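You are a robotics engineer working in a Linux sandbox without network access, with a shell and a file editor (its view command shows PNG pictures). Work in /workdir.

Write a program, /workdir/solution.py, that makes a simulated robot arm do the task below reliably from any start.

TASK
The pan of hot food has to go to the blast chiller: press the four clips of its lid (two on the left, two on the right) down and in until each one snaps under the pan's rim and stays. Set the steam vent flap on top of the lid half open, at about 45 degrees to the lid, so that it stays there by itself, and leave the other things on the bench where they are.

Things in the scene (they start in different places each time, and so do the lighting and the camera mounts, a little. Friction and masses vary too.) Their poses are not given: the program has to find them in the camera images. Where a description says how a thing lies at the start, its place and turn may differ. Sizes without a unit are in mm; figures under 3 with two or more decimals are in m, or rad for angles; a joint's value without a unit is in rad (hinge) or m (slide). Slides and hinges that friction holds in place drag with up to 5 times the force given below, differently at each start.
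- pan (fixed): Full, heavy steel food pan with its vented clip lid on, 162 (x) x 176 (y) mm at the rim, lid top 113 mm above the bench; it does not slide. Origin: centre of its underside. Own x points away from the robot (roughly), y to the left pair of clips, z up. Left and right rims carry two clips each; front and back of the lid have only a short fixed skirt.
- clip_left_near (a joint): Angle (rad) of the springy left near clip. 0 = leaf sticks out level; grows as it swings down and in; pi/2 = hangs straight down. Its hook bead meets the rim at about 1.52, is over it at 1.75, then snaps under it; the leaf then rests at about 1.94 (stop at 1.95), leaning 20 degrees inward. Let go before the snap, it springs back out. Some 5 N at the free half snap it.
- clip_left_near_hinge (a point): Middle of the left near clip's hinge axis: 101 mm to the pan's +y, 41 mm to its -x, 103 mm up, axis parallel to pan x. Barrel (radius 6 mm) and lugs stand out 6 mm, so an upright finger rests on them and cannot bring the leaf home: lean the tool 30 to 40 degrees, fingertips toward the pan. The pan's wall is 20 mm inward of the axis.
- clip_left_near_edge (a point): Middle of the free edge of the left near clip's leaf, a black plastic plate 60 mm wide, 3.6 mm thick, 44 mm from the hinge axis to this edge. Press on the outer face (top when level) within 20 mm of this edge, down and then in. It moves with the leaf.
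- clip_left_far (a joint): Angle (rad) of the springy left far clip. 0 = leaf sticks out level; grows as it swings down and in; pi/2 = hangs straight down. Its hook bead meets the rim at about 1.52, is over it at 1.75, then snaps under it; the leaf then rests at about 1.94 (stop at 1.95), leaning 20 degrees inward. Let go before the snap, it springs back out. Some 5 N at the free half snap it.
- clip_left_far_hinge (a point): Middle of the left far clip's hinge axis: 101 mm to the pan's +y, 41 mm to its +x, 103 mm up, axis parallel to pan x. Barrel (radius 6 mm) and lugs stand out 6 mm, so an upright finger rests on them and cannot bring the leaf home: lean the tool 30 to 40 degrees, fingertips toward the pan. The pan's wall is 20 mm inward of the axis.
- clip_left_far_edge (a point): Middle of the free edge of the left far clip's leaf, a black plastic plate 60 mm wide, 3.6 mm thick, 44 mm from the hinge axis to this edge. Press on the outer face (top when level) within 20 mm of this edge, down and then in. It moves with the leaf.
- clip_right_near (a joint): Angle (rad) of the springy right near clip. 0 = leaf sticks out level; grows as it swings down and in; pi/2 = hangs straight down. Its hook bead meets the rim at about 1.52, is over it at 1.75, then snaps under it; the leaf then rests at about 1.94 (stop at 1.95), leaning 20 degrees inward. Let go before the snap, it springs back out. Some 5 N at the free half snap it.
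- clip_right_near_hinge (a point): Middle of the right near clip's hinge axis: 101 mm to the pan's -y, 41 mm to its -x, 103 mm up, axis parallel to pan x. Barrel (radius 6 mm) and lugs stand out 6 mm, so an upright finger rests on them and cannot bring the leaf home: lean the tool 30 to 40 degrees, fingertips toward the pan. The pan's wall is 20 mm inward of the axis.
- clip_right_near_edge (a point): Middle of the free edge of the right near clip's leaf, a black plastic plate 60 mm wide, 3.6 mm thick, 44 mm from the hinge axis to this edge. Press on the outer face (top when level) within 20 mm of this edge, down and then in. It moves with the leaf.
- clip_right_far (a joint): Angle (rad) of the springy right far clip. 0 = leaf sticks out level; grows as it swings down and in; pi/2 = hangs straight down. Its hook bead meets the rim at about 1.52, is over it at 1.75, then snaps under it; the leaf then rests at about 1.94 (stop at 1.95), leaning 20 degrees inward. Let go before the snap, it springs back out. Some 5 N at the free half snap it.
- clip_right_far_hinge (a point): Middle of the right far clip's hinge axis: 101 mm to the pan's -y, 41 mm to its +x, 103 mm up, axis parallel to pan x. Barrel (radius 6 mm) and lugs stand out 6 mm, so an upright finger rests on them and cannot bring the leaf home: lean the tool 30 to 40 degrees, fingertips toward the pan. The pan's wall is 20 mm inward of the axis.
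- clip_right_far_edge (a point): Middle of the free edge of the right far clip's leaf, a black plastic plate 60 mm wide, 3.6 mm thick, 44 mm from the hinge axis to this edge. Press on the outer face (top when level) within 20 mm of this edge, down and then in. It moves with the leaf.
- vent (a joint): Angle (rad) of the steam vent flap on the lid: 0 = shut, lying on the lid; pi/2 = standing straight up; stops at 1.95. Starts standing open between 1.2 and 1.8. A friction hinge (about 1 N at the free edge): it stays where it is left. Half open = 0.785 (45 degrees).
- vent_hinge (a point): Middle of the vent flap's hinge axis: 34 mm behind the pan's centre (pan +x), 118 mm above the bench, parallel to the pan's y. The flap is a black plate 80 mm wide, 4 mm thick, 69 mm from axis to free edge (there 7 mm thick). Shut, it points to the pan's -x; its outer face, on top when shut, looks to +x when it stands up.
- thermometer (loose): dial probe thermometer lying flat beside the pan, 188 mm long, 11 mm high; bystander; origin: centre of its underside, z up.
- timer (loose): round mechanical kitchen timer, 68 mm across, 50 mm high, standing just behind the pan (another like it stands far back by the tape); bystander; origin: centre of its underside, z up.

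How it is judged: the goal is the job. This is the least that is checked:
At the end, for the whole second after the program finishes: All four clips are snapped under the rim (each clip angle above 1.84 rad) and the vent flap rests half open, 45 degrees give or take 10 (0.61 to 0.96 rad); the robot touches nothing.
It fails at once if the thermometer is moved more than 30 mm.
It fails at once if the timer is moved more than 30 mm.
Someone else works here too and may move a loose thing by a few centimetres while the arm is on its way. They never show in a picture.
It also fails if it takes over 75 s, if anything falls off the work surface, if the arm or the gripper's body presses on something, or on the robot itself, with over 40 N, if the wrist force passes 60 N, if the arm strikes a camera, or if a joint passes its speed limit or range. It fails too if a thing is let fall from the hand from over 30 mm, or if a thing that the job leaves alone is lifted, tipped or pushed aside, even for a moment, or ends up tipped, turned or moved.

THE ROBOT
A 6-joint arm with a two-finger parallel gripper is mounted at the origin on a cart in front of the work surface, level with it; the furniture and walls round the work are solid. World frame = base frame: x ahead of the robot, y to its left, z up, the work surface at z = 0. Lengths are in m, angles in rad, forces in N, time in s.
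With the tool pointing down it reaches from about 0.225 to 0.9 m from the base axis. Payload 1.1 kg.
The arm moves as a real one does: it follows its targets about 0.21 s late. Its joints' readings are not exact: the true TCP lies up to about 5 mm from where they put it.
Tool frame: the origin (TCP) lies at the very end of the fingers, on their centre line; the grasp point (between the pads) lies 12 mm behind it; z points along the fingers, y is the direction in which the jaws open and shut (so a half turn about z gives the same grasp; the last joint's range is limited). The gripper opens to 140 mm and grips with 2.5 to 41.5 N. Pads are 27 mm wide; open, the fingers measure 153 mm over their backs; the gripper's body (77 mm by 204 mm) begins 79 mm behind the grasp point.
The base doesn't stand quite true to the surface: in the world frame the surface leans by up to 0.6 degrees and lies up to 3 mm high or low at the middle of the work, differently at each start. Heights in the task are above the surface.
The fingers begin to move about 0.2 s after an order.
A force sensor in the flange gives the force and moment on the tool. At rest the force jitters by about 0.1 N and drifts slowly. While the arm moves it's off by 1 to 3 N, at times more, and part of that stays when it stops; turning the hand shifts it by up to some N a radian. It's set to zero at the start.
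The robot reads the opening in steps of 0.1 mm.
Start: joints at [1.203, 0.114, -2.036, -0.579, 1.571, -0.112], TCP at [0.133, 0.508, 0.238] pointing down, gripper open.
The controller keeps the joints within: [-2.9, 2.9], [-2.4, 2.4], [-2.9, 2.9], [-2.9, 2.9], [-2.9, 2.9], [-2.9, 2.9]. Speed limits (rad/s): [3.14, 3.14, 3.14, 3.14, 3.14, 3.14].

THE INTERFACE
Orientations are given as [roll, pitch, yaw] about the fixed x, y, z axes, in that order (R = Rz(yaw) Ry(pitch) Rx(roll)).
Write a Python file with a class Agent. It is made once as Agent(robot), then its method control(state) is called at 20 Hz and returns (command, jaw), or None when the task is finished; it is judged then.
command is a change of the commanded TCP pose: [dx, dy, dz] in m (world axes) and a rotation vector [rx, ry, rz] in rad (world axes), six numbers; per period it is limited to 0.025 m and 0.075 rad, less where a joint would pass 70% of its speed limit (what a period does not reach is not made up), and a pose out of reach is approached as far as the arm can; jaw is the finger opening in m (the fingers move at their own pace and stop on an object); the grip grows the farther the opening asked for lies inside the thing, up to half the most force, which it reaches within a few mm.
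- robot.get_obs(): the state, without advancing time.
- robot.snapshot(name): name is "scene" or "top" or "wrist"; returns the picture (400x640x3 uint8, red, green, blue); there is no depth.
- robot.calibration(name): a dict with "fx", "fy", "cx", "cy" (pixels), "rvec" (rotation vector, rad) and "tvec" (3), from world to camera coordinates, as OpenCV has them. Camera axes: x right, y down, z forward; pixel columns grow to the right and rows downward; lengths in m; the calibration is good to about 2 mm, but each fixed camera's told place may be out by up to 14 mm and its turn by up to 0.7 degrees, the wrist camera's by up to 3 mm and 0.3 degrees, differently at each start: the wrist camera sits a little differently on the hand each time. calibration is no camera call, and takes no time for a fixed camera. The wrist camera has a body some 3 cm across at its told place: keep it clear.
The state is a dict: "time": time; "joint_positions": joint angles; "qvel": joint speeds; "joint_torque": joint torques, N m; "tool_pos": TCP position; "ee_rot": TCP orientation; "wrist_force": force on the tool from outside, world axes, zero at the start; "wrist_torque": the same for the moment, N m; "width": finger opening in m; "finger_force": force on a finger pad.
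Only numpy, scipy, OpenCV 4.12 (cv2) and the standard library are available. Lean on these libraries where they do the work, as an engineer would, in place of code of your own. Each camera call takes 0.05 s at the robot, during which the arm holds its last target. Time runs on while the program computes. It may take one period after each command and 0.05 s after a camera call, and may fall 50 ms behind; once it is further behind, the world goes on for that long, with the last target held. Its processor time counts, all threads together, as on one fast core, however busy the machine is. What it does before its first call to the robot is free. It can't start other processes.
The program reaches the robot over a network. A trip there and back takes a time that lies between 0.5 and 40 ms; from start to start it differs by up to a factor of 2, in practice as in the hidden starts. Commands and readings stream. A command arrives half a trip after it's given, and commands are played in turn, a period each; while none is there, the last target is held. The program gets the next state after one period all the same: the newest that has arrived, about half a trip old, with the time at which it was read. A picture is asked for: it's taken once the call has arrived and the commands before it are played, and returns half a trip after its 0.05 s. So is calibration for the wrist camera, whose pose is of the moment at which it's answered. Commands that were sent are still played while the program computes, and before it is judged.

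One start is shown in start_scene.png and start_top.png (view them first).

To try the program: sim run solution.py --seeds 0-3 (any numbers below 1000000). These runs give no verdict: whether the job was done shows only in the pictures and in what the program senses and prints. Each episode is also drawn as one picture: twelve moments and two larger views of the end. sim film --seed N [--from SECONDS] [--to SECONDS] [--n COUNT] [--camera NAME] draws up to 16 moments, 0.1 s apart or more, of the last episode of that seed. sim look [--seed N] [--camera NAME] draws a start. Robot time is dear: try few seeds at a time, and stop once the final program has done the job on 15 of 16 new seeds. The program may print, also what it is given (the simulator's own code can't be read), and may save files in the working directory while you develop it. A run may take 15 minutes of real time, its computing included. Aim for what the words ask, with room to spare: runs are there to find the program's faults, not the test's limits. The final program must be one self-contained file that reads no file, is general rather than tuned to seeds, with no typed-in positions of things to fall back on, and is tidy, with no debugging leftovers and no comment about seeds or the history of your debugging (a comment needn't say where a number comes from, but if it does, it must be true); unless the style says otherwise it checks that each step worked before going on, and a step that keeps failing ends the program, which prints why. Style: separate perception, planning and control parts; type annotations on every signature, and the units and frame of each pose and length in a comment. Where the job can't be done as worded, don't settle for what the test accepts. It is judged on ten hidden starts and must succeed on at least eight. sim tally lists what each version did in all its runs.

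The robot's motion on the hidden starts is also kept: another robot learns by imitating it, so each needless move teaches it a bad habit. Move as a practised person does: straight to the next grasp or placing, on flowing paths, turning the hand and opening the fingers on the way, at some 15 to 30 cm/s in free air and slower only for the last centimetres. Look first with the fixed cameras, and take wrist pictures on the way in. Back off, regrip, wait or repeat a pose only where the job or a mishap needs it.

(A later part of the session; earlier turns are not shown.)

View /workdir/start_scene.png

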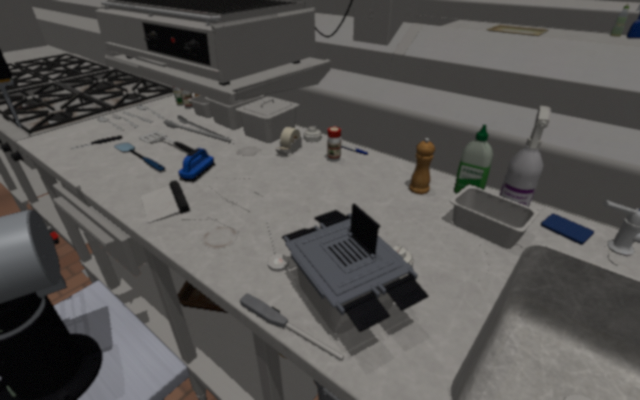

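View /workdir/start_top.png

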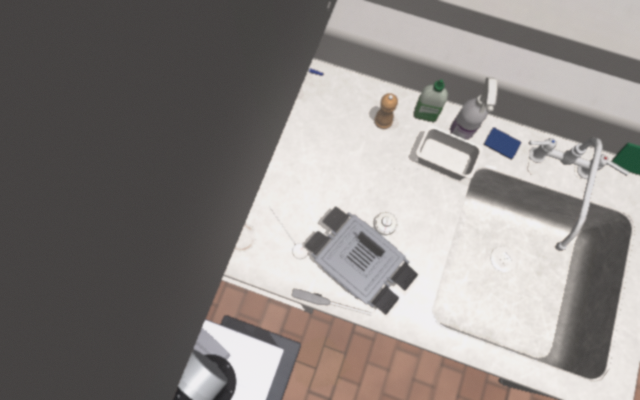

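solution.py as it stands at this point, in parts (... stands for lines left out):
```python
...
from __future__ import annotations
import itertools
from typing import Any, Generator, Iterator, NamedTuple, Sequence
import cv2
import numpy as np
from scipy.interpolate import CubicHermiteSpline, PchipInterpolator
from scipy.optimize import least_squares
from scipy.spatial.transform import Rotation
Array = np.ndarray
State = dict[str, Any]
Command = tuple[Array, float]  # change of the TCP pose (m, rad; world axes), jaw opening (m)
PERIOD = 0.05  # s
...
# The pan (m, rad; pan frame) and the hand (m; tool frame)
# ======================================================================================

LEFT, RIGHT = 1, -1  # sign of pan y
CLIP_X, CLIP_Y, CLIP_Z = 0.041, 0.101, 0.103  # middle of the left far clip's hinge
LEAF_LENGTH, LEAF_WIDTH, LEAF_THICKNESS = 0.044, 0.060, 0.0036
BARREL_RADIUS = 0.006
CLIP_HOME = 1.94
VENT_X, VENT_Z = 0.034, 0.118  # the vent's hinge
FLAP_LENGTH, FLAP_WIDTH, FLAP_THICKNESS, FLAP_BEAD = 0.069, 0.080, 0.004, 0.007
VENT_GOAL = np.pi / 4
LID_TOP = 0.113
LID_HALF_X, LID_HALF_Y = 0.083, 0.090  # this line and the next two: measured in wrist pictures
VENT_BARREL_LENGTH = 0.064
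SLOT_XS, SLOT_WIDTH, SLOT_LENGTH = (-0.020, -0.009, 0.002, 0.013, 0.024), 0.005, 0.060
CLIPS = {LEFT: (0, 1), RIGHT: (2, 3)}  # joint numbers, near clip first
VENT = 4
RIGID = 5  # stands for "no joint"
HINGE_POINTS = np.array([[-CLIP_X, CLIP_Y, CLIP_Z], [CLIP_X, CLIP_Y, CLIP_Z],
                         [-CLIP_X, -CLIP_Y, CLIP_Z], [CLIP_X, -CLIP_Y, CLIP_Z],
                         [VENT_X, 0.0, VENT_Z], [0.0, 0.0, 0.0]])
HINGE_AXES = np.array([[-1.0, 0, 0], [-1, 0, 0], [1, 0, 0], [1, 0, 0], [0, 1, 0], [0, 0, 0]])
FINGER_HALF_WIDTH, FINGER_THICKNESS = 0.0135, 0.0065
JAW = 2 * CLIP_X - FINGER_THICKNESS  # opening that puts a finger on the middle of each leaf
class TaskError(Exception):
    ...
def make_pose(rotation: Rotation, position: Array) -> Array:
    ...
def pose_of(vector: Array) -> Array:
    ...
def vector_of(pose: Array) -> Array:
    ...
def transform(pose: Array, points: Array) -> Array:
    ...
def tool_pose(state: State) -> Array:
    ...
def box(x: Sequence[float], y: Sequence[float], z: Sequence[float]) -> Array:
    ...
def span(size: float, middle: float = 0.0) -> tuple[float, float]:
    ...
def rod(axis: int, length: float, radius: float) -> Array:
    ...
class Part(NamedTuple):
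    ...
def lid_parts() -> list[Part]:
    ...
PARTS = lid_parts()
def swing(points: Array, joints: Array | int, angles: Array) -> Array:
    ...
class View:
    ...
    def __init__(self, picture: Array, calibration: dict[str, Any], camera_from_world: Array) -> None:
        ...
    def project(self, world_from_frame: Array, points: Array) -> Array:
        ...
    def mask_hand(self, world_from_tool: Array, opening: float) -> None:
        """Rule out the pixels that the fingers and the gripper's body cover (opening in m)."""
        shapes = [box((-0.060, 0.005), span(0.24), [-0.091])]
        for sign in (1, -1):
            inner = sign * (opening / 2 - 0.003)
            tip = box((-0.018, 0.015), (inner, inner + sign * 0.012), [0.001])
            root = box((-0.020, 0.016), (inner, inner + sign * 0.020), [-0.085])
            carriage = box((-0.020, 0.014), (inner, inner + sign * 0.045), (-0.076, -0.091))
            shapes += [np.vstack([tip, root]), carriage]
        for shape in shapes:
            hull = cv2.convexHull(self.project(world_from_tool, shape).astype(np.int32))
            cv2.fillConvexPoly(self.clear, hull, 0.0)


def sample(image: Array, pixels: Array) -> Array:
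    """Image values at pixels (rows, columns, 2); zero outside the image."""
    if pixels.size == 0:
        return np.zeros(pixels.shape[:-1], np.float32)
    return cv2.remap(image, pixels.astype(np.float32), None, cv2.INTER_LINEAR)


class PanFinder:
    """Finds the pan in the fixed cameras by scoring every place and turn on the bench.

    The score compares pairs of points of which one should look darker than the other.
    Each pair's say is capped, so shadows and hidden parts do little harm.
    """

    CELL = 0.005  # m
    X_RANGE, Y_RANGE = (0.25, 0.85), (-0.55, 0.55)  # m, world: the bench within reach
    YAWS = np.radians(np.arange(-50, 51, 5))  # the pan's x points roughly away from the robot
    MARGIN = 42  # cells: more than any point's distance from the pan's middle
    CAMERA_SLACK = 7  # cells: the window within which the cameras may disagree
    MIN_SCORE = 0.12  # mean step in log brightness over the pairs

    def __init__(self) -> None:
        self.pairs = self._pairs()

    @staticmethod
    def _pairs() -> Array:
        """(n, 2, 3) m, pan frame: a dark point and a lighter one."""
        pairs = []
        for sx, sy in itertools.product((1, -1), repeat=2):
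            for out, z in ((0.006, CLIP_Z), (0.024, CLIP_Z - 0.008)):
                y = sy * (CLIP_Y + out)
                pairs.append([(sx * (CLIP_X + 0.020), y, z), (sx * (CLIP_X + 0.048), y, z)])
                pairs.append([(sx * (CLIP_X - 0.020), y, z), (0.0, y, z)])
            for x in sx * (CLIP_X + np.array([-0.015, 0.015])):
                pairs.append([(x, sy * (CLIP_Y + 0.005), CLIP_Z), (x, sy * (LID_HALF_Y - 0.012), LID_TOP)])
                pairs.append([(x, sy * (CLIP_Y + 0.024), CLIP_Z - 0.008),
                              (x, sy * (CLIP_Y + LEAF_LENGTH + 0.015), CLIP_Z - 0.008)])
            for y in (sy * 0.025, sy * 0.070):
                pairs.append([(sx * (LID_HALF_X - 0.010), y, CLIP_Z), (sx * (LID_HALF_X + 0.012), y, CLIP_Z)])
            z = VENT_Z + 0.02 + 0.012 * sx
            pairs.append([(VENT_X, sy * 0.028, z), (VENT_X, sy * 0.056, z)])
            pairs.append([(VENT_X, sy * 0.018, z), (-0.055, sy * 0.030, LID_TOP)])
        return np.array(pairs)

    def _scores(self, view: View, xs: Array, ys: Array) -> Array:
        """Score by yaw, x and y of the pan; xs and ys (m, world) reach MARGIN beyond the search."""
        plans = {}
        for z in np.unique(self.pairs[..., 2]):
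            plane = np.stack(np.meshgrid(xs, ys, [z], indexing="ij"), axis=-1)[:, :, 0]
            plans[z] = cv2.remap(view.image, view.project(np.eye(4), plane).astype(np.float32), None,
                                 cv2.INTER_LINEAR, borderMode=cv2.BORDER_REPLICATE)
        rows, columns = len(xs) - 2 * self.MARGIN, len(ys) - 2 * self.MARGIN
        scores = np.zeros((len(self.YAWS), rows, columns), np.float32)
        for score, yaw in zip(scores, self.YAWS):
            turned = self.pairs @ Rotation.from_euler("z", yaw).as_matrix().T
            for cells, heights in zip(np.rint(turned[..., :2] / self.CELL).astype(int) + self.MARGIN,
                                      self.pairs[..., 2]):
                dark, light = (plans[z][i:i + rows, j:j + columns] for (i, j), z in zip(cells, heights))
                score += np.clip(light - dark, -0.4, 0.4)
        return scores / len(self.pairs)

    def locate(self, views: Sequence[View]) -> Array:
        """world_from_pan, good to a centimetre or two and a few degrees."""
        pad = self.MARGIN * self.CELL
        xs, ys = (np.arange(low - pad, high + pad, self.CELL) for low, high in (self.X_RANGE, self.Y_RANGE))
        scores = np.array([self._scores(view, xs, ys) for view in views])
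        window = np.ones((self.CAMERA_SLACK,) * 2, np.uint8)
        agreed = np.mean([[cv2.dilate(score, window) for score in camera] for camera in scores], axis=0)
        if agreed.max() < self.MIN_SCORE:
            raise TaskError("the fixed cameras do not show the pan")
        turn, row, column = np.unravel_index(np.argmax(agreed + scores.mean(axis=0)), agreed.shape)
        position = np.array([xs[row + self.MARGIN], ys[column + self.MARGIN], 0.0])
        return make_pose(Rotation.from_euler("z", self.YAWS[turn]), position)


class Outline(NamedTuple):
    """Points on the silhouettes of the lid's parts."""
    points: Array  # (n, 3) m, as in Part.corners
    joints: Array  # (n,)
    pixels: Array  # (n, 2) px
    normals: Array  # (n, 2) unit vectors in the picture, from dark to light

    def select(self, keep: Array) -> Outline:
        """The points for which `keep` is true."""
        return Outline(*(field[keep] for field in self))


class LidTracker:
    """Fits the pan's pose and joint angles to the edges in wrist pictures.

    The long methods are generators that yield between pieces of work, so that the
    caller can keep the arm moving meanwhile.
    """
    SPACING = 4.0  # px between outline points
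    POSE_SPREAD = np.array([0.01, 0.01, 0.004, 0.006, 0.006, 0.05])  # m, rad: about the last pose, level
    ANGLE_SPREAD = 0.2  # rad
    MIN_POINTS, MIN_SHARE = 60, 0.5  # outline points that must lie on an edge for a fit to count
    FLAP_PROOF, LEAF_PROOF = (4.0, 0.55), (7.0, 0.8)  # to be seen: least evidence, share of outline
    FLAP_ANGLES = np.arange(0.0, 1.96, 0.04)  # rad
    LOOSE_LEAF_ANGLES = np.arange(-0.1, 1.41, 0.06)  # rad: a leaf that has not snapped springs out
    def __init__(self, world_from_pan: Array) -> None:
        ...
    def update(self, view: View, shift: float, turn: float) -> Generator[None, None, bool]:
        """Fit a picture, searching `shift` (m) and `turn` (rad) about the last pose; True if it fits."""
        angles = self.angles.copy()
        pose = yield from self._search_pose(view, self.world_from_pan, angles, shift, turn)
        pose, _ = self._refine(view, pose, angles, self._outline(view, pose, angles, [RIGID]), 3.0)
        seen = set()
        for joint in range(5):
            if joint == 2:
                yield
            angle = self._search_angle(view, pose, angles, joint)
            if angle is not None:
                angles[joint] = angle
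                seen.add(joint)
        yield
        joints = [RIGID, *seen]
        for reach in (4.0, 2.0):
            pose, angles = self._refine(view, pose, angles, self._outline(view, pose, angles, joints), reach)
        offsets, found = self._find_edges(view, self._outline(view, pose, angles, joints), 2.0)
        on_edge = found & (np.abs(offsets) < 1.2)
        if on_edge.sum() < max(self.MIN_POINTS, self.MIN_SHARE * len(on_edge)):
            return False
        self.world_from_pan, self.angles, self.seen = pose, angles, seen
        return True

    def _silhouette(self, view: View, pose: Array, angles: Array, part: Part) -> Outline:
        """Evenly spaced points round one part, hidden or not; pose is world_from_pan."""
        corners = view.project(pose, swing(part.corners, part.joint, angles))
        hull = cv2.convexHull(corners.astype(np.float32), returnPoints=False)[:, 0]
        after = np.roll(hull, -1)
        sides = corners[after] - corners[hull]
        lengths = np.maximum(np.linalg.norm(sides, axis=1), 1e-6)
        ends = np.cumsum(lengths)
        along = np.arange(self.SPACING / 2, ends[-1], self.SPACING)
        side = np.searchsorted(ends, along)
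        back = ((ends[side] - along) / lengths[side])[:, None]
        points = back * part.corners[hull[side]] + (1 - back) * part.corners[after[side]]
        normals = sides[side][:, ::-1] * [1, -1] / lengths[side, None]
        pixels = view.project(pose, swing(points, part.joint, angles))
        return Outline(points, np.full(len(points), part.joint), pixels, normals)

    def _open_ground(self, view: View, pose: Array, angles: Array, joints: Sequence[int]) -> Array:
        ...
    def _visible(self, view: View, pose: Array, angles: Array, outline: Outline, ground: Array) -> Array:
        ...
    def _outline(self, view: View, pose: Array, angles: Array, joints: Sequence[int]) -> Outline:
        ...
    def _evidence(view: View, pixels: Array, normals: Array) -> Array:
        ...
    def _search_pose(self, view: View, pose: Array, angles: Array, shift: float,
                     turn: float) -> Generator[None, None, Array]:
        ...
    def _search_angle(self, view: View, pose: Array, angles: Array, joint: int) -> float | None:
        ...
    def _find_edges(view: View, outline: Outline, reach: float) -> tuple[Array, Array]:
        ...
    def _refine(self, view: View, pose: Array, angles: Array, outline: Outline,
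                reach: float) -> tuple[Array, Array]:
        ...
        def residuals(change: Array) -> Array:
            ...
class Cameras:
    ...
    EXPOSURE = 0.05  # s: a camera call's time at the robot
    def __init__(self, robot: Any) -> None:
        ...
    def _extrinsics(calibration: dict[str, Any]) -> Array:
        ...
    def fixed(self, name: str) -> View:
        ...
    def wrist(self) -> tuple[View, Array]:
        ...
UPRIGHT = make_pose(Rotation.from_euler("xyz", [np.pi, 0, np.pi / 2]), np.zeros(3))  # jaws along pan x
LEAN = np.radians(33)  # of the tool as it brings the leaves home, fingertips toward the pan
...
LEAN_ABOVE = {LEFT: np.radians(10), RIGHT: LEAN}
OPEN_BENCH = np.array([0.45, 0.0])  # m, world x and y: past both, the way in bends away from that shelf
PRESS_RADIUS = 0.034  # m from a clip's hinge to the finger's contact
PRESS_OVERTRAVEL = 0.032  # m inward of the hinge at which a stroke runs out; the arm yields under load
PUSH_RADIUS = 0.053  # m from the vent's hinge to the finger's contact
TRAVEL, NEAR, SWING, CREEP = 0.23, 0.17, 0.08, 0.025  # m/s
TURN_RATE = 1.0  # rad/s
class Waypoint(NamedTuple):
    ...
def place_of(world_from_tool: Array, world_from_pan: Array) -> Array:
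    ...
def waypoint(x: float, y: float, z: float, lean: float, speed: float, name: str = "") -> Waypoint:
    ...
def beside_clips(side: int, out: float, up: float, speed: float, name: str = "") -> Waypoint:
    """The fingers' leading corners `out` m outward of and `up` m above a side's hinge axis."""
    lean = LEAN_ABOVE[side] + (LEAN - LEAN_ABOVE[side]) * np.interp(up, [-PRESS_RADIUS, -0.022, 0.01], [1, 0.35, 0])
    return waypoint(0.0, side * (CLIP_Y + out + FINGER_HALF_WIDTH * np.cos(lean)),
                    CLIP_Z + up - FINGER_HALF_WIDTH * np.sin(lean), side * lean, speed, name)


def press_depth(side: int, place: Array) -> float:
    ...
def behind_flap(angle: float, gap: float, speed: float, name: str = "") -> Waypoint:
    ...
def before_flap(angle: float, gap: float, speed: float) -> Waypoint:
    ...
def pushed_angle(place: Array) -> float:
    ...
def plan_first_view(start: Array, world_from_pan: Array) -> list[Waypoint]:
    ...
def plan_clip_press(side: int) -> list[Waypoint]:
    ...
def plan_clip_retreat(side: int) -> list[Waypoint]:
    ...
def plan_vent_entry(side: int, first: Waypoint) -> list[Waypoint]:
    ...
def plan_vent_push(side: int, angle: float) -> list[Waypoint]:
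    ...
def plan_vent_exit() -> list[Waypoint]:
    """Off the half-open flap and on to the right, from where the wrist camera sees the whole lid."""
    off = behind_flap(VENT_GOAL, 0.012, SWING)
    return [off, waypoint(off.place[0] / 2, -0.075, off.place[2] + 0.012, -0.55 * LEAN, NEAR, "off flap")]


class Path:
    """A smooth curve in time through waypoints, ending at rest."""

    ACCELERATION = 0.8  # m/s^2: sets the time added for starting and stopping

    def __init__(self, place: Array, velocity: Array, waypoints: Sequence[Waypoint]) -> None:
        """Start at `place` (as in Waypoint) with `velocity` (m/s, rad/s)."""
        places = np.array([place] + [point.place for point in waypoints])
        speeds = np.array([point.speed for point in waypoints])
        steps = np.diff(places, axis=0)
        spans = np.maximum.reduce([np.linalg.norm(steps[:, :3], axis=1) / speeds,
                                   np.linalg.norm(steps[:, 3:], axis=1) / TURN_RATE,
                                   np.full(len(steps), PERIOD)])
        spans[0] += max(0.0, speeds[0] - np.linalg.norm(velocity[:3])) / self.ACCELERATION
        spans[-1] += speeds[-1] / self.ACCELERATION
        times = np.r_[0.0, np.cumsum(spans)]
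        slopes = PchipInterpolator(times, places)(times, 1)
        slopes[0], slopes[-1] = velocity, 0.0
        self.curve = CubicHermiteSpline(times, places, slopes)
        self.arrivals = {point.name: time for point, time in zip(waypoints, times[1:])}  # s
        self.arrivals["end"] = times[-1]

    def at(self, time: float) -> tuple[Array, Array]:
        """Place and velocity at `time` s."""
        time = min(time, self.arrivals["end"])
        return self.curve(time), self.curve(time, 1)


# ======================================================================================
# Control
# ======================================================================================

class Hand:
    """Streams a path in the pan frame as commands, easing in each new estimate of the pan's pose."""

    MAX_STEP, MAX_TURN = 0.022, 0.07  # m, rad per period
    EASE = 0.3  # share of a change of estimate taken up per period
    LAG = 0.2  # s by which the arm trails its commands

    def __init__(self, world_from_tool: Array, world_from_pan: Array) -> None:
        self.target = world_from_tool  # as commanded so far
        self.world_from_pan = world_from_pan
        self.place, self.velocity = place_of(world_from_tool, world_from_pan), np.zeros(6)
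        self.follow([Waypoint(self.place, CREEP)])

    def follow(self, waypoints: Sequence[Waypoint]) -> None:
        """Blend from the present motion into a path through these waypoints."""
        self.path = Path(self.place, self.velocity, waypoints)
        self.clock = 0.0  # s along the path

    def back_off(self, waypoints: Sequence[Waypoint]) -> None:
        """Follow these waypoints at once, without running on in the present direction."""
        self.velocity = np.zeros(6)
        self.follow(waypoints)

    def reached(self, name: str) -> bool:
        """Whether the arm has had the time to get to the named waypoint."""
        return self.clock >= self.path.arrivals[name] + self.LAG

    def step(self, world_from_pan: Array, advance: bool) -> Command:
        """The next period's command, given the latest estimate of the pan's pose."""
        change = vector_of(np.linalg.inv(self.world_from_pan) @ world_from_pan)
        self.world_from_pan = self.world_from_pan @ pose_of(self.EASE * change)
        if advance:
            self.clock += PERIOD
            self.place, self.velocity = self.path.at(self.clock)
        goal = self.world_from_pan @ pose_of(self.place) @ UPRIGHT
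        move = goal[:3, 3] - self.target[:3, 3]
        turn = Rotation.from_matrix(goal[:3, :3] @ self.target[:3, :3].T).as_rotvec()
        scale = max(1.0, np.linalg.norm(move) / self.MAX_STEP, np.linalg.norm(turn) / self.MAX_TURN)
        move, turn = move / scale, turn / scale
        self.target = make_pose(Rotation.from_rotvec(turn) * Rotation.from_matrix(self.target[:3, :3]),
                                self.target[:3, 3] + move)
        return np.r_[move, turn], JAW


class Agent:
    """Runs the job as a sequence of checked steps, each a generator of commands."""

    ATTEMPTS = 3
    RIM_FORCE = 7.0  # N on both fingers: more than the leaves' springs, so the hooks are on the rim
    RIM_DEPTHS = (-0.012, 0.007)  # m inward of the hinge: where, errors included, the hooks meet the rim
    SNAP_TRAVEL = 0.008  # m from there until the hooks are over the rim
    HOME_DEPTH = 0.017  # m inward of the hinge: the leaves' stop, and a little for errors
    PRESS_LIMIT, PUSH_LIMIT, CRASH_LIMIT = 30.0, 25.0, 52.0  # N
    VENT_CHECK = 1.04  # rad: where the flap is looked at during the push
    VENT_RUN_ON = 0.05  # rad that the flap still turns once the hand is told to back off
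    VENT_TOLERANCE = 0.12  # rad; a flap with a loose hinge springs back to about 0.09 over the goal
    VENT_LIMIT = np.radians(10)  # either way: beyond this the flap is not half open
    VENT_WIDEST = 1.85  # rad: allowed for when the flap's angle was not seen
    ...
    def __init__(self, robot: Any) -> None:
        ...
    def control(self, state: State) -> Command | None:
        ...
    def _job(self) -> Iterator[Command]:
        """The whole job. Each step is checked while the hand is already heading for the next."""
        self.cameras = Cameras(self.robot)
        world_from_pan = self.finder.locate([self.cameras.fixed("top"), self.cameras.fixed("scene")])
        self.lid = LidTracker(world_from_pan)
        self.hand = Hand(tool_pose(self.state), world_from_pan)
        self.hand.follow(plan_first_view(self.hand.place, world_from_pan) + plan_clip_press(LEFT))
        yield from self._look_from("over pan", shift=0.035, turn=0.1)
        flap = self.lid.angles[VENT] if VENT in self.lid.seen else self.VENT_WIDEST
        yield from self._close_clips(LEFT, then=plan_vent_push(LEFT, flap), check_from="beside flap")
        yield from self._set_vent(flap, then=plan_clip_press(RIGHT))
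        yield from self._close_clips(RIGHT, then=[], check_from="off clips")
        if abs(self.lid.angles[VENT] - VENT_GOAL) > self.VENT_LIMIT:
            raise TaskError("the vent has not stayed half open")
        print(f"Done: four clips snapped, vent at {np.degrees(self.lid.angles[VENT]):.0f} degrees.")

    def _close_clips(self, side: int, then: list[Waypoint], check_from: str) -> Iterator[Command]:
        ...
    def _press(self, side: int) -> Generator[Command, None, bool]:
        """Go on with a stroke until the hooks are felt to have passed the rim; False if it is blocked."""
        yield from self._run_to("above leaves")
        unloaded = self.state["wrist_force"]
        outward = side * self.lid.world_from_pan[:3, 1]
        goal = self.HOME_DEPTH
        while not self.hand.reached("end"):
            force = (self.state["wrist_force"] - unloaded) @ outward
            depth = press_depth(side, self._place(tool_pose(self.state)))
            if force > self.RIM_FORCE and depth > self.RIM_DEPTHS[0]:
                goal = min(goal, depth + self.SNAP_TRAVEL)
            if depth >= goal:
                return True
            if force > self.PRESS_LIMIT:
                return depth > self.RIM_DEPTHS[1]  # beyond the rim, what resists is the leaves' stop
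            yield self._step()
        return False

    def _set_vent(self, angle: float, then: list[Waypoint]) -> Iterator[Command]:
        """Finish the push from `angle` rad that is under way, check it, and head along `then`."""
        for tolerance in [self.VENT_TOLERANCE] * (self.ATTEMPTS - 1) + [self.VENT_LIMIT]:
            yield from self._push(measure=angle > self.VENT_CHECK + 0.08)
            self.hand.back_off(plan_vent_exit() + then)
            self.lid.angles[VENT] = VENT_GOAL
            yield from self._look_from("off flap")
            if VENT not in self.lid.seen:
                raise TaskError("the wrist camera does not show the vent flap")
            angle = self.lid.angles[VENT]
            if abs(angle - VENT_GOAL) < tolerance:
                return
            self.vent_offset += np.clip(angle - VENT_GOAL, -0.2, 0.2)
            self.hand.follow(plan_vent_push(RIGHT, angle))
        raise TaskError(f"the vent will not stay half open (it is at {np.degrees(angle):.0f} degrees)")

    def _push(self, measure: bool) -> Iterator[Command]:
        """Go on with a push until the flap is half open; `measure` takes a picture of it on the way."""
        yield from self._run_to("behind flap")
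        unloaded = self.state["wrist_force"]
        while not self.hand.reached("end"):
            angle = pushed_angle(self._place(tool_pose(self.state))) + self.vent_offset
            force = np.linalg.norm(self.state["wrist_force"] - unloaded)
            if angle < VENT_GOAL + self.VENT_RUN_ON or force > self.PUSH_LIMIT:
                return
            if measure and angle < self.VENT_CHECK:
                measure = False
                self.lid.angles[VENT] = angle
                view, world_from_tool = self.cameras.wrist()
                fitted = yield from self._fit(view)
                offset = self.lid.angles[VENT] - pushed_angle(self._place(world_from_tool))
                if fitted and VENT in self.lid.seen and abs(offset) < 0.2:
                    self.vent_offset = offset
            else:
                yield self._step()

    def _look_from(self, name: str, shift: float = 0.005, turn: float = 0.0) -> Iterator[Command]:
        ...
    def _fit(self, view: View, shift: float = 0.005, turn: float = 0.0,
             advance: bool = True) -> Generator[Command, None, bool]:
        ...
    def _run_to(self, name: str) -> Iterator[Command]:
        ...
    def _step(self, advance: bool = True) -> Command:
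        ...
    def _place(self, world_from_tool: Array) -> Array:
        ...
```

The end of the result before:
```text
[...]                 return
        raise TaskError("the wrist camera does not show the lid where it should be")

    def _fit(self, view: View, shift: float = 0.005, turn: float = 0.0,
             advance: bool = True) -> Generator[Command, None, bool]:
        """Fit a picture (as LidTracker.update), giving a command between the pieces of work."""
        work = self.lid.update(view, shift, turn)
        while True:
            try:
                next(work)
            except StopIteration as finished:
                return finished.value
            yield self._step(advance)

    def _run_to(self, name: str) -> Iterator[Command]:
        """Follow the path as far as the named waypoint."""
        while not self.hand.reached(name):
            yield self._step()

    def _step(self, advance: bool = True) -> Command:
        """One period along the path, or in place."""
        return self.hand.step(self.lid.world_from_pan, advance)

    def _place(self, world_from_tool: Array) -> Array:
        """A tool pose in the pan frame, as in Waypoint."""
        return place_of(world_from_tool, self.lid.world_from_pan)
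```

```bash
cd /workdir; python - <<'E'
s=open('solution.py').read()
def rep(a,b):
    global s
    assert s.count(a)==1,a
    s=s.replace(a,b)
rep('''        unloaded = self.state["wrist_force"]
        outward = side * self.lid.world_from_pan[:3, 1]
        goal = self.HOME_DEPTH
''','''        outward = side * self.lid.world_from_pan[:3, 1]
        goal, unloaded = self.HOME_DEPTH, self.state["wrist_force"] @ outward
''')
rep('''            force = (self.state["wrist_force"] - unloaded) @ outward
            depth = press_depth(side, self._place(tool_pose(self.state)))
            if force > self.RIM_FORCE and depth > self.RIM_DEPTHS[0]:
''','''            depth = press_depth(side, self._place(tool_pose(self.state)))
            force = self.state["wrist_force"] @ outward - unloaded
            if depth < self.RIM_DEPTHS[0]:
                unloaded += self.FORCE_EASE * force
            elif force > self.RIM_FORCE:
''')
rep("    RIM_FORCE = 7.0  # N on both fingers: more than the leaves' springs, so the hooks are on the rim\n","    FORCE_EASE = 0.4  # per period: short of the rim, springs and sensor drift are zeroed out\n    RIM_FORCE = 6.0  # N more than that, on both fingers: the hooks are on the rim\n")
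rep("= 30.0, 25.0, 52.0","= 28.0, 25.0, 52.0")
rep('''        yield from self._set_vent(flap,''','''        vent_seen = yield from self._set_vent(flap,''')
rep('''        if abs(self.lid.angles[VENT] - VENT_GOAL) > self.VENT_LIMIT:
            raise TaskError("the vent has not stayed half open")
''','''        if not vent_seen and VENT not in self.lid.seen:
            raise TaskError("the wrist camera does not show the vent flap, so it is unchecked")
        if abs(self.lid.angles[VENT] - VENT_GOAL) > self.VENT_LIMIT:
            raise TaskError("the vent has not stayed half open")
''')
rep('''then: list[Waypoint]) -> Iterator[Command]:
        """Finish the push from `angle` rad that is under way, check it, and head along `then`."""''','''then: list[Waypoint]) -> Generator[Command, None, bool]:
        """Finish the push from `angle` rad that is under way, head along `then`, and check it.

        False if the flap could not be made out, which leaves the check to a later picture.
        """''')
rep('''                raise TaskError("the wrist camera does not show the vent flap")
''','''                return False
''')
rep('''< tolerance:
                return
''','''< tolerance:
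                return True
''')
rep('''    lean = LEAN_ABOVE[side] + (LEAN - LEAN_ABOVE[side]) * np.interp(up, [-PRESS_RADIUS, -0.022, 0.01], [1, 0.35, 0])
''','''    rolled = np.interp(up, [-PRESS_RADIUS, -0.022, 0.010], [1.0, 0.35, 0.0])
    lean = LEAN_ABOVE[side] + rolled * (LEAN - LEAN_ABOVE[side])
''')
rep("CLIP_HOME = 1.94\n","CLIP_HOME = 1.94  # angle of a snapped leaf\n")
rep("        shapes = [box((-0.060, 0.005), span(0.24), [-0.091])]\n","        shapes = [box((-0.060, 0.005), span(0.24), [-0.091])]  # m, tool frame, as are the fingers below\n")
rep('''    caller can keep the arm moving meanwhile.
''','''    caller can keep the arm moving meanwhile. `pose` is always world_from_pan (m), and
    `angles` are those of the four clips and the vent (rad).
''')
rep("hidden or not; pose is world_from_pan.","hidden or not.")
rep("def select(self, keep: Array) -> Outline:\n        \"\"\"The points for which `keep` is true.","def select(self, keep: Array | slice) -> Outline:\n        \"\"\"The points picked by a mask or a slice.")
open('solution.py','w').write(s)
E
sim run solution.py --seeds 1000-1003
```

```text
seed 1000: ran (15.02 s)
  peaks (forces smoothed over 0.04 s; joint_speed as a share of its limit): {'wrist_N': 21.11, 'joint_speed': 0.26}
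  printed:
    Done: four clips snapped, vent at 45 degrees.
seed 1001: ran (15.32 s)
  peaks (forces smoothed over 0.04 s; joint_speed as a share of its limit): {'wrist_N': 25.76, 'joint_speed': 0.37}
  printed:
    Done: four clips snapped, vent at 41 degrees.
seed 1002: ran (15.17 s)
  peaks (forces smoothed over 0.04 s; joint_speed as a share of its limit): {'wrist_N': 28.35, 'joint_speed': 0.3}
  printed:
    Done: four clips snapped, vent at 43 degrees.
seed 1003: ran (15.28 s)
  peaks (forces smoothed over 0.04 s; joint_speed as a share of its limit): {'wrist_N': 21.78, 'joint_speed': 0.25}
  printed:
    Done: four clips snapped, vent at 41 degrees.
seed 1000 drawn, picture: /workdir/pics/film_22_1000.png
seed 1001 drawn, picture: /workdir/pics/film_22_1001.png
seed 1002 drawn, picture: /workdir/pics/film_22_1002.png
seed 1003 drawn, picture: /workdir/pics/film_22_1003.png
4 run
```

```bash
cd /workdir; cat > ends.py <<'E'
import sys,glob,cv2,numpy as np
ims=[]
for s in range(int(sys.argv[1]),int(sys.argv[2])+1):
    im=cv2.imread(glob.glob(f'pics/film_*_{s}.png')[0]);w=im[675:1010,130:470]
    a=cv2.resize(im[30:200,90:260],(335,335));b=cv2.resize(im[480:650,990:1160],(335,335))
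    t=np.hstack([w,a,b]);cv2.putText(t,str(s),(5,25),0,.8,(0,0,255),2);ims.append(t)
cv2.imwrite('m1.png',np.vstack([np.hstack(ims[i:i+2]) for i in range(0,len(ims),2)]))
E
python ends.py 1000 1003
```

View /workdir/m1.png

View /workdir/pics/film_22_1001.png

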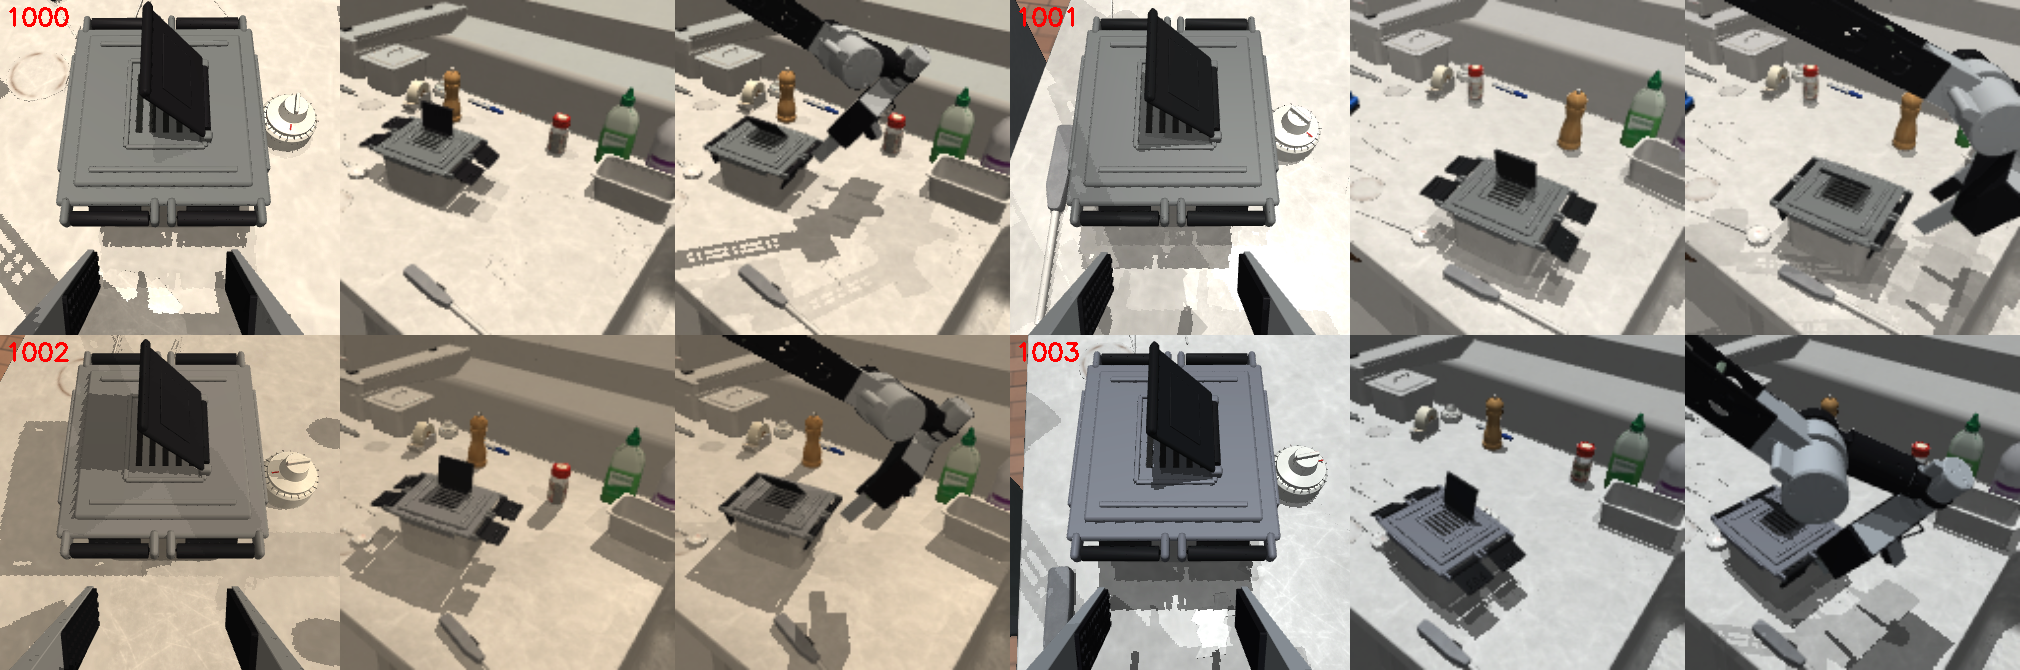

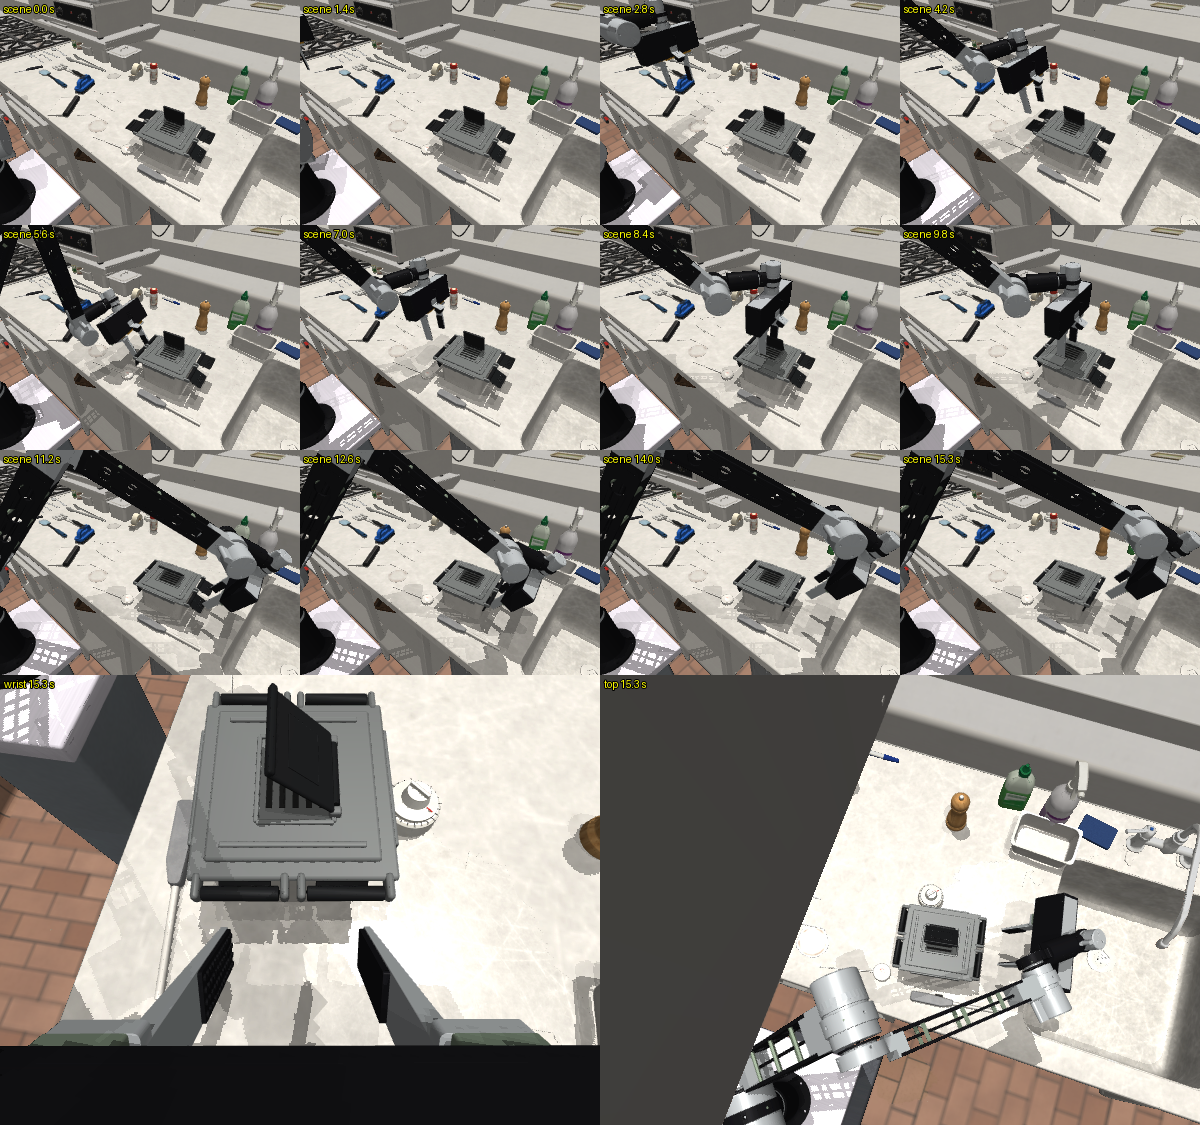

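```bash
cd /workdir; sim run solution.py --seeds 1004-1009 | grep -v drawn; sim run solution.py --seeds 1010-1015 | grep -v drawn; python ends.py 1004 1015; sim tally | tail -8
```

View /workdir/m1.png

```text
seed 1004: ran (15.63 s)
  peaks (forces smoothed over 0.04 s; joint_speed as a share of its limit): {'wrist_N': 28.25, 'joint_speed': 0.28}
  printed:
    Done: four clips snapped, vent at 46 degrees.
seed 1005: ran (15.03 s)
  peaks (forces smoothed over 0.04 s; joint_speed as a share of its limit): {'wrist_N': 26.25, 'joint_speed': 0.26}
  printed:
    Done: four clips snapped, vent at 42 degrees.
seed 1006: ran (14.97 s, 0.05 s of it while the program computed)
  peaks (forces smoothed over 0.04 s; joint_speed as a share of its limit): {'wrist_N': 22.5, 'joint_speed': 0.24}
  printed:
    Done: four clips snapped, vent at 47 degrees.
seed 1007: ran (15.12 s)
  peaks (forces smoothed over 0.04 s; joint_speed as a share of its limit): {'wrist_N': 21.31, 'joint_speed': 0.24}
  printed:
    Done: four clips snapped, vent at 48 degrees.
seed 1008: ran (14.98 s)
  peaks (forces smoothed over 0.04 s; joint_speed as a share of its limit): {'wrist_N': 26.48, 'joint_speed': 0.39}
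  printed:
    Done: four clips snapped, vent at 44 degrees.
seed 1009: ran (15.12 s)
  peaks (forces smoothed over 0.04 s; joint_speed as a share of its limit): {'wrist_N': 20.85, 'joint_speed': 0.25}
  printed:
    Done: four clips snapped, vent at 48 degrees.
6 run
seed 1010: ran (14.92 s)
  peaks (forces smoothed over 0.04 s; joint_speed as a share of its limit): {'wrist_N': 24.51, 'joint_speed': 0.32}
  printed:
    Done: four clips snapped, vent at 41 degrees.
seed 1011: ran (15.38 s)
  peaks (forces smoothed over 0.04 s; joint_speed as a share of its limit): {'wrist_N': 19.79, 'joint_speed': 0.24}
  printed:
    Done: four clips snapped, vent at 46 degrees.
seed 1012: ran (15.57 s)
  peaks (forces smoothed over 0.04 s; joint_speed as a share of its limit): {'wrist_N': 24.35, 'joint_speed': 0.3}
  printed:
    Done: four clips snapped, vent at 43 degrees.
seed 1013: ran (15.73 s)
  peaks (forces smoothed over 0.04 s; joint_speed as a share of its limit): {'wrist_N': 23.61, 'joint_speed': 0.32}
  printed:
    Done: four clips snapped, vent at 43 degrees.
seed 1014: ran (14.97 s)
  peaks (forces smoothed over 0.04 s; joint_speed as a share of its limit): {'wrist_N': 25.89, 'joint_speed': 0.26}
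  printed:
    Done: four clips snapped, vent at 44 degrees.
seed 1015: ran (14.67 s)
  peaks (forces smoothed over 0.04 s; joint_speed as a share of its limit): {'wrist_N': 23.53, 'joint_speed': 0.29}
  printed:
    Done: four clips snapped, vent at 43 degrees.
6 run
version 6, f1.py: 1 runs, on seeds 98; peak wrist force 25 N, highest fall 0 mm, largest shift of a thing to be left alone 0 mm
version 7, f2.py: 1 runs, on seeds 4; peak wrist force 23 N, highest fall 0 mm, largest shift of a thing to be left alone 0 mm
version 8, dbg.py: 2 runs, on seeds 87,124; peak wrist force 21 N, highest fall 0 mm, largest shift of a thing to be left alone 0 mm
version 9, f1.py: 1 runs, on seeds 5; peak wrist force 23 N, highest fall 0 mm, largest shift of a thing to be left alone 0 mm
version 10, f2.py: 1 runs, on seeds 15; peak wrist force 22 N, highest fall 0 mm, largest shift of a thing to be left alone 0 mm
version 11, f1.py: 1 runs, on seeds 5; peak wrist force 10 N, highest fall 0 mm, largest shift of a thing to be left alone 0 mm
version 12, f1.py: 1 runs, on seeds 87; peak wrist force 21 N, highest fall 0 mm, largest shift of a thing to be left alone 0 mm
version 13, solution.py as it stands: 16 runs, on seeds 1000-1015; peak wrist force 28 N, highest fall 0 mm, largest shift of a thing to be left alone 0 mm
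```

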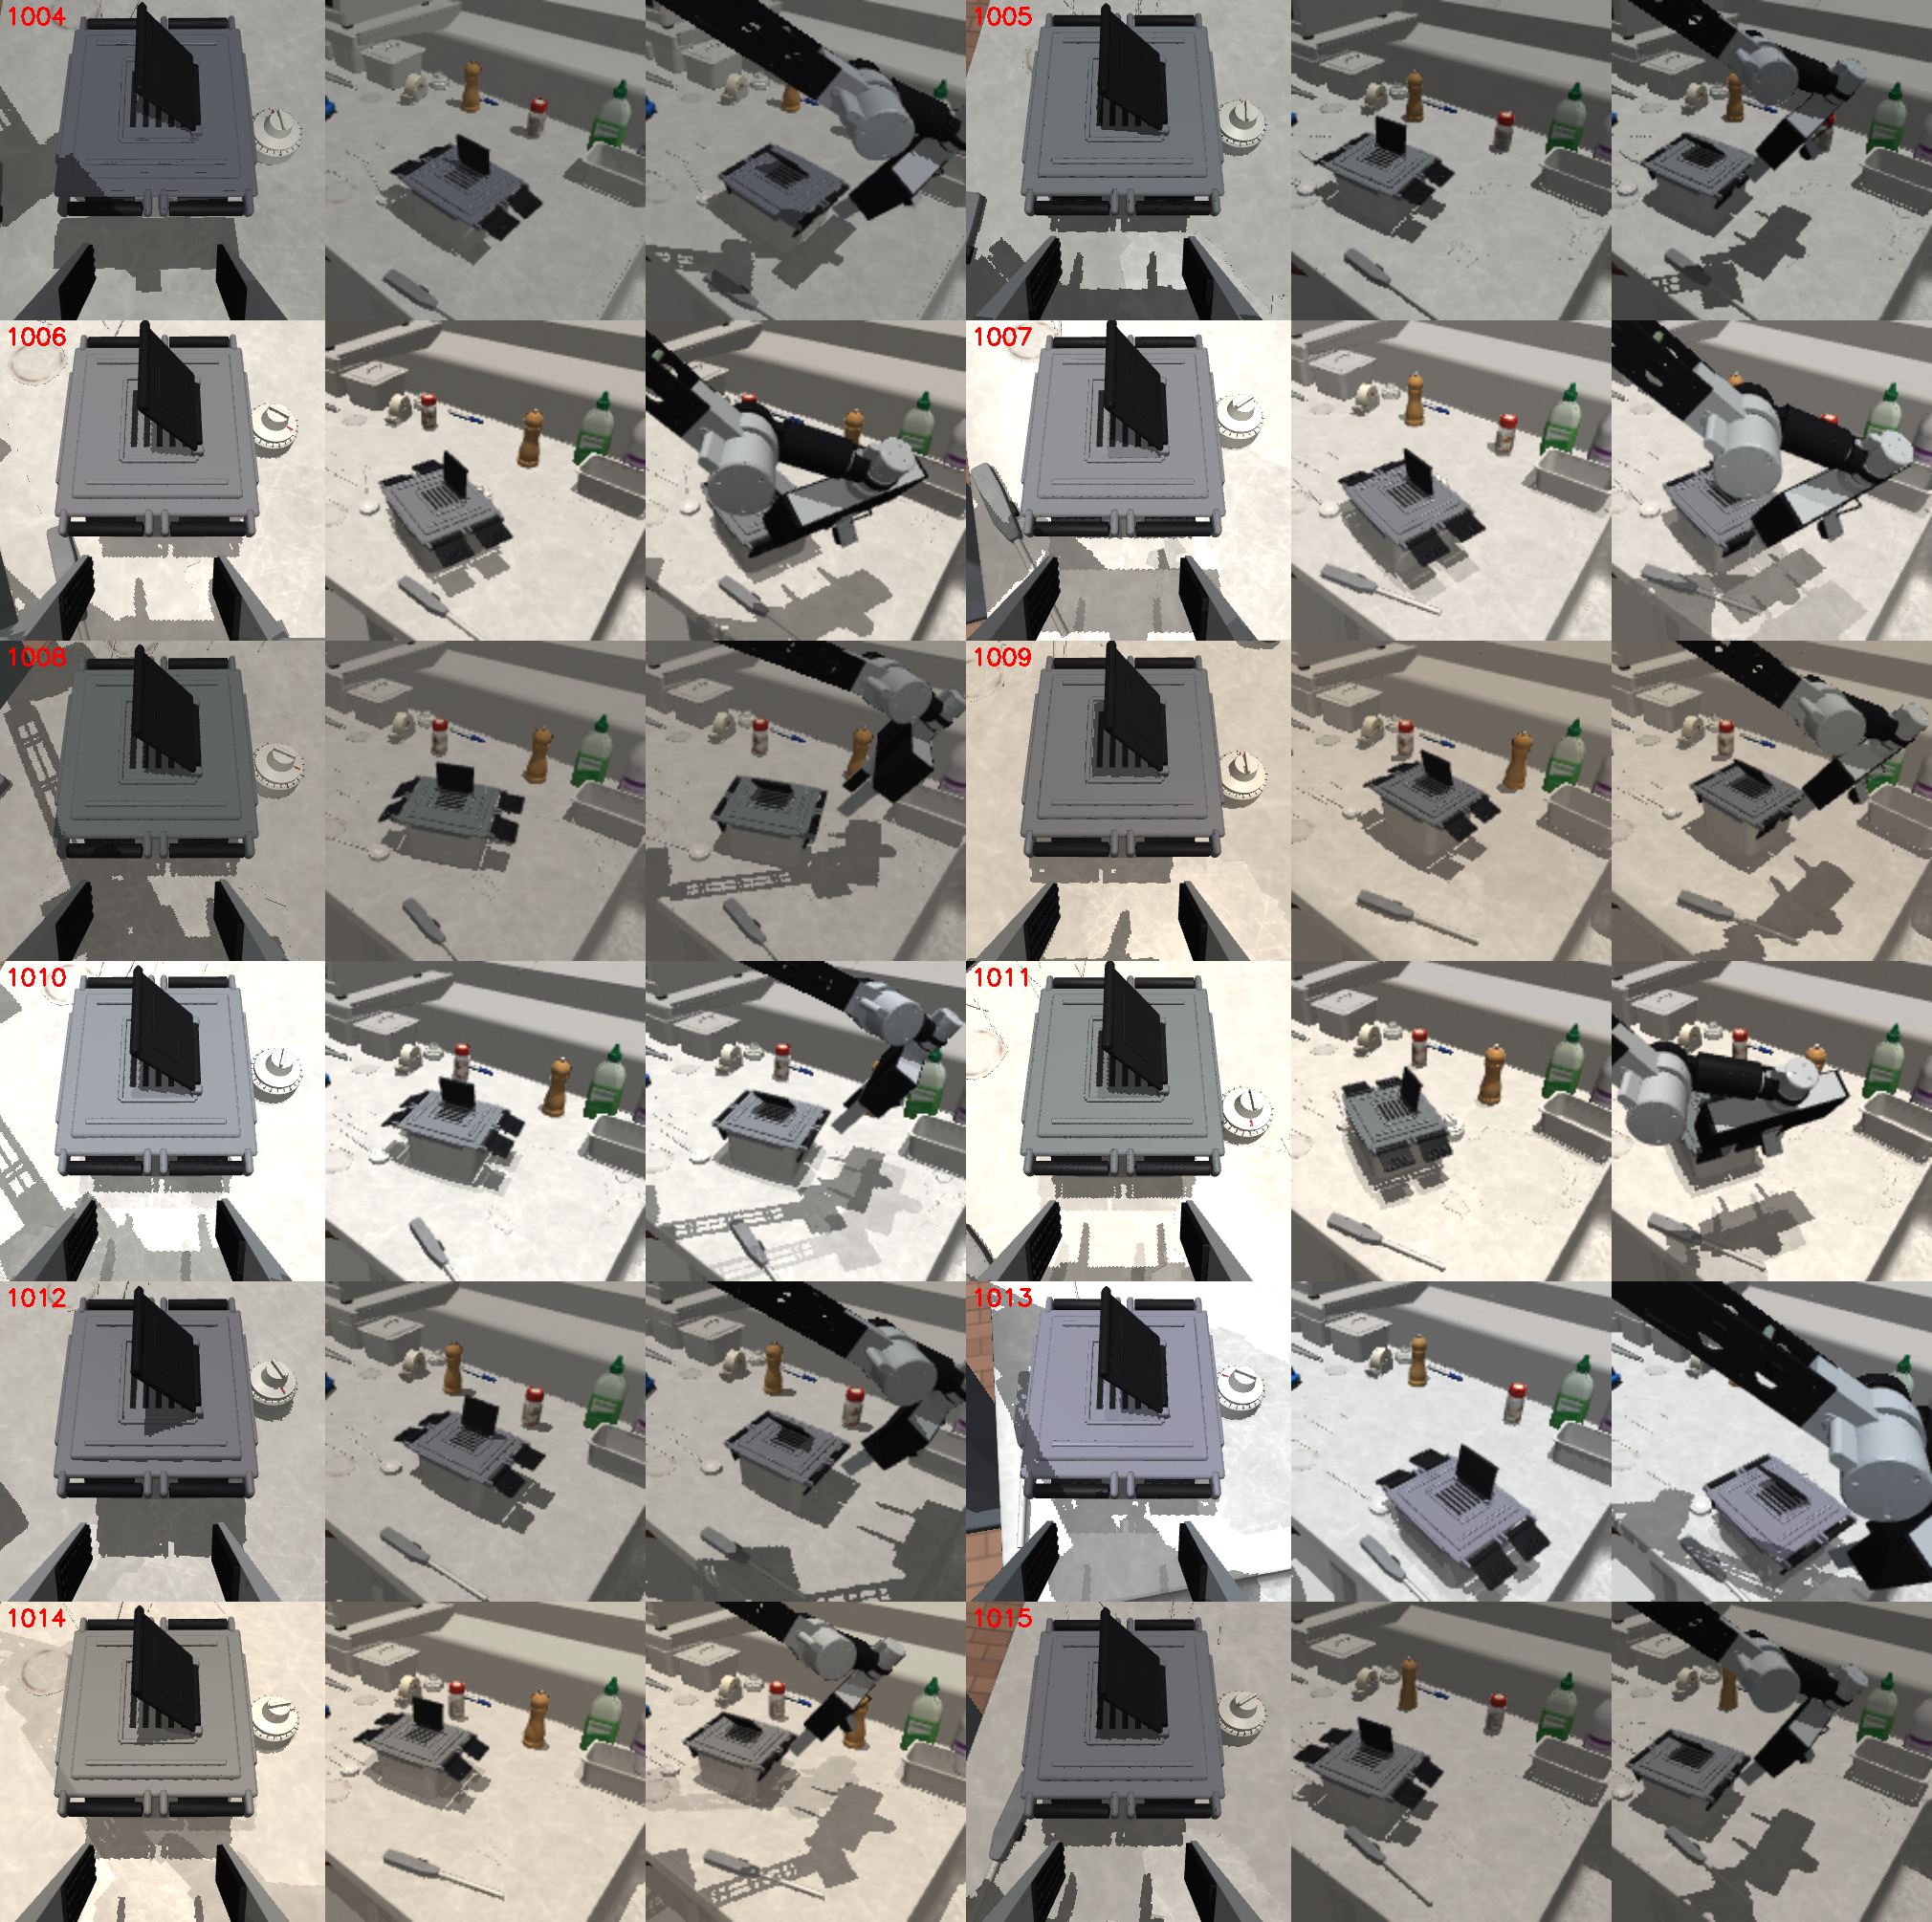

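```bash
cd /workdir; sim tally; rm -rf dbg.py f1.py f2.py old.py __pycache__; grep -nE "seed|open\(|pickle" solution.py; wc -l solution.py
```

```text
versions 1-1: 2 runs
version 2, probe2.py: 1 runs, on seeds 0; peak wrist force 1 N, highest fall 0 mm, largest shift of a thing to be left alone 0 mm
version 3, dbg.py: 1 runs, on seeds 0; peak wrist force 31 N, highest fall 0 mm, largest shift of a thing to be left alone 0 mm
version 4, dbg.py: 3 runs, on seeds 1-3; peak wrist force 46 N, highest fall 0 mm, largest shift of a thing to be left alone 0 mm
version 5, dbg.py: 3 runs, on seeds 55,119,124; peak wrist force 24 N, highest fall 0 mm, largest shift of a thing to be left alone 0 mm
version 6, f1.py: 1 runs, on seeds 98; peak wrist force 25 N, highest fall 0 mm, largest shift of a thing to be left alone 0 mm
version 7, f2.py: 1 runs, on seeds 4; peak wrist force 23 N, highest fall 0 mm, largest shift of a thing to be left alone 0 mm
version 8, dbg.py: 2 runs, on seeds 87,124; peak wrist force 21 N, highest fall 0 mm, largest shift of a thing to be left alone 0 mm
version 9, f1.py: 1 runs, on seeds 5; peak wrist force 23 N, highest fall 0 mm, largest shift of a thing to be left alone 0 mm
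version 10, f2.py: 1 runs, on seeds 15; peak wrist force 22 N, highest fall 0 mm, largest shift of a thing to be left alone 0 mm
version 11, f1.py: 1 runs, on seeds 5; peak wrist force 10 N, highest fall 0 mm, largest shift of a thing to be left alone 0 mm
version 12, f1.py: 1 runs, on seeds 87; peak wrist force 21 N, highest fall 0 mm, largest shift of a thing to be left alone 0 mm
version 13, solution.py as it stands: 16 runs, on seeds 1000-1015; peak wrist force 28 N, highest fall 0 mm, largest shift of a thing to be left alone 0 mm
811 solution.py
```

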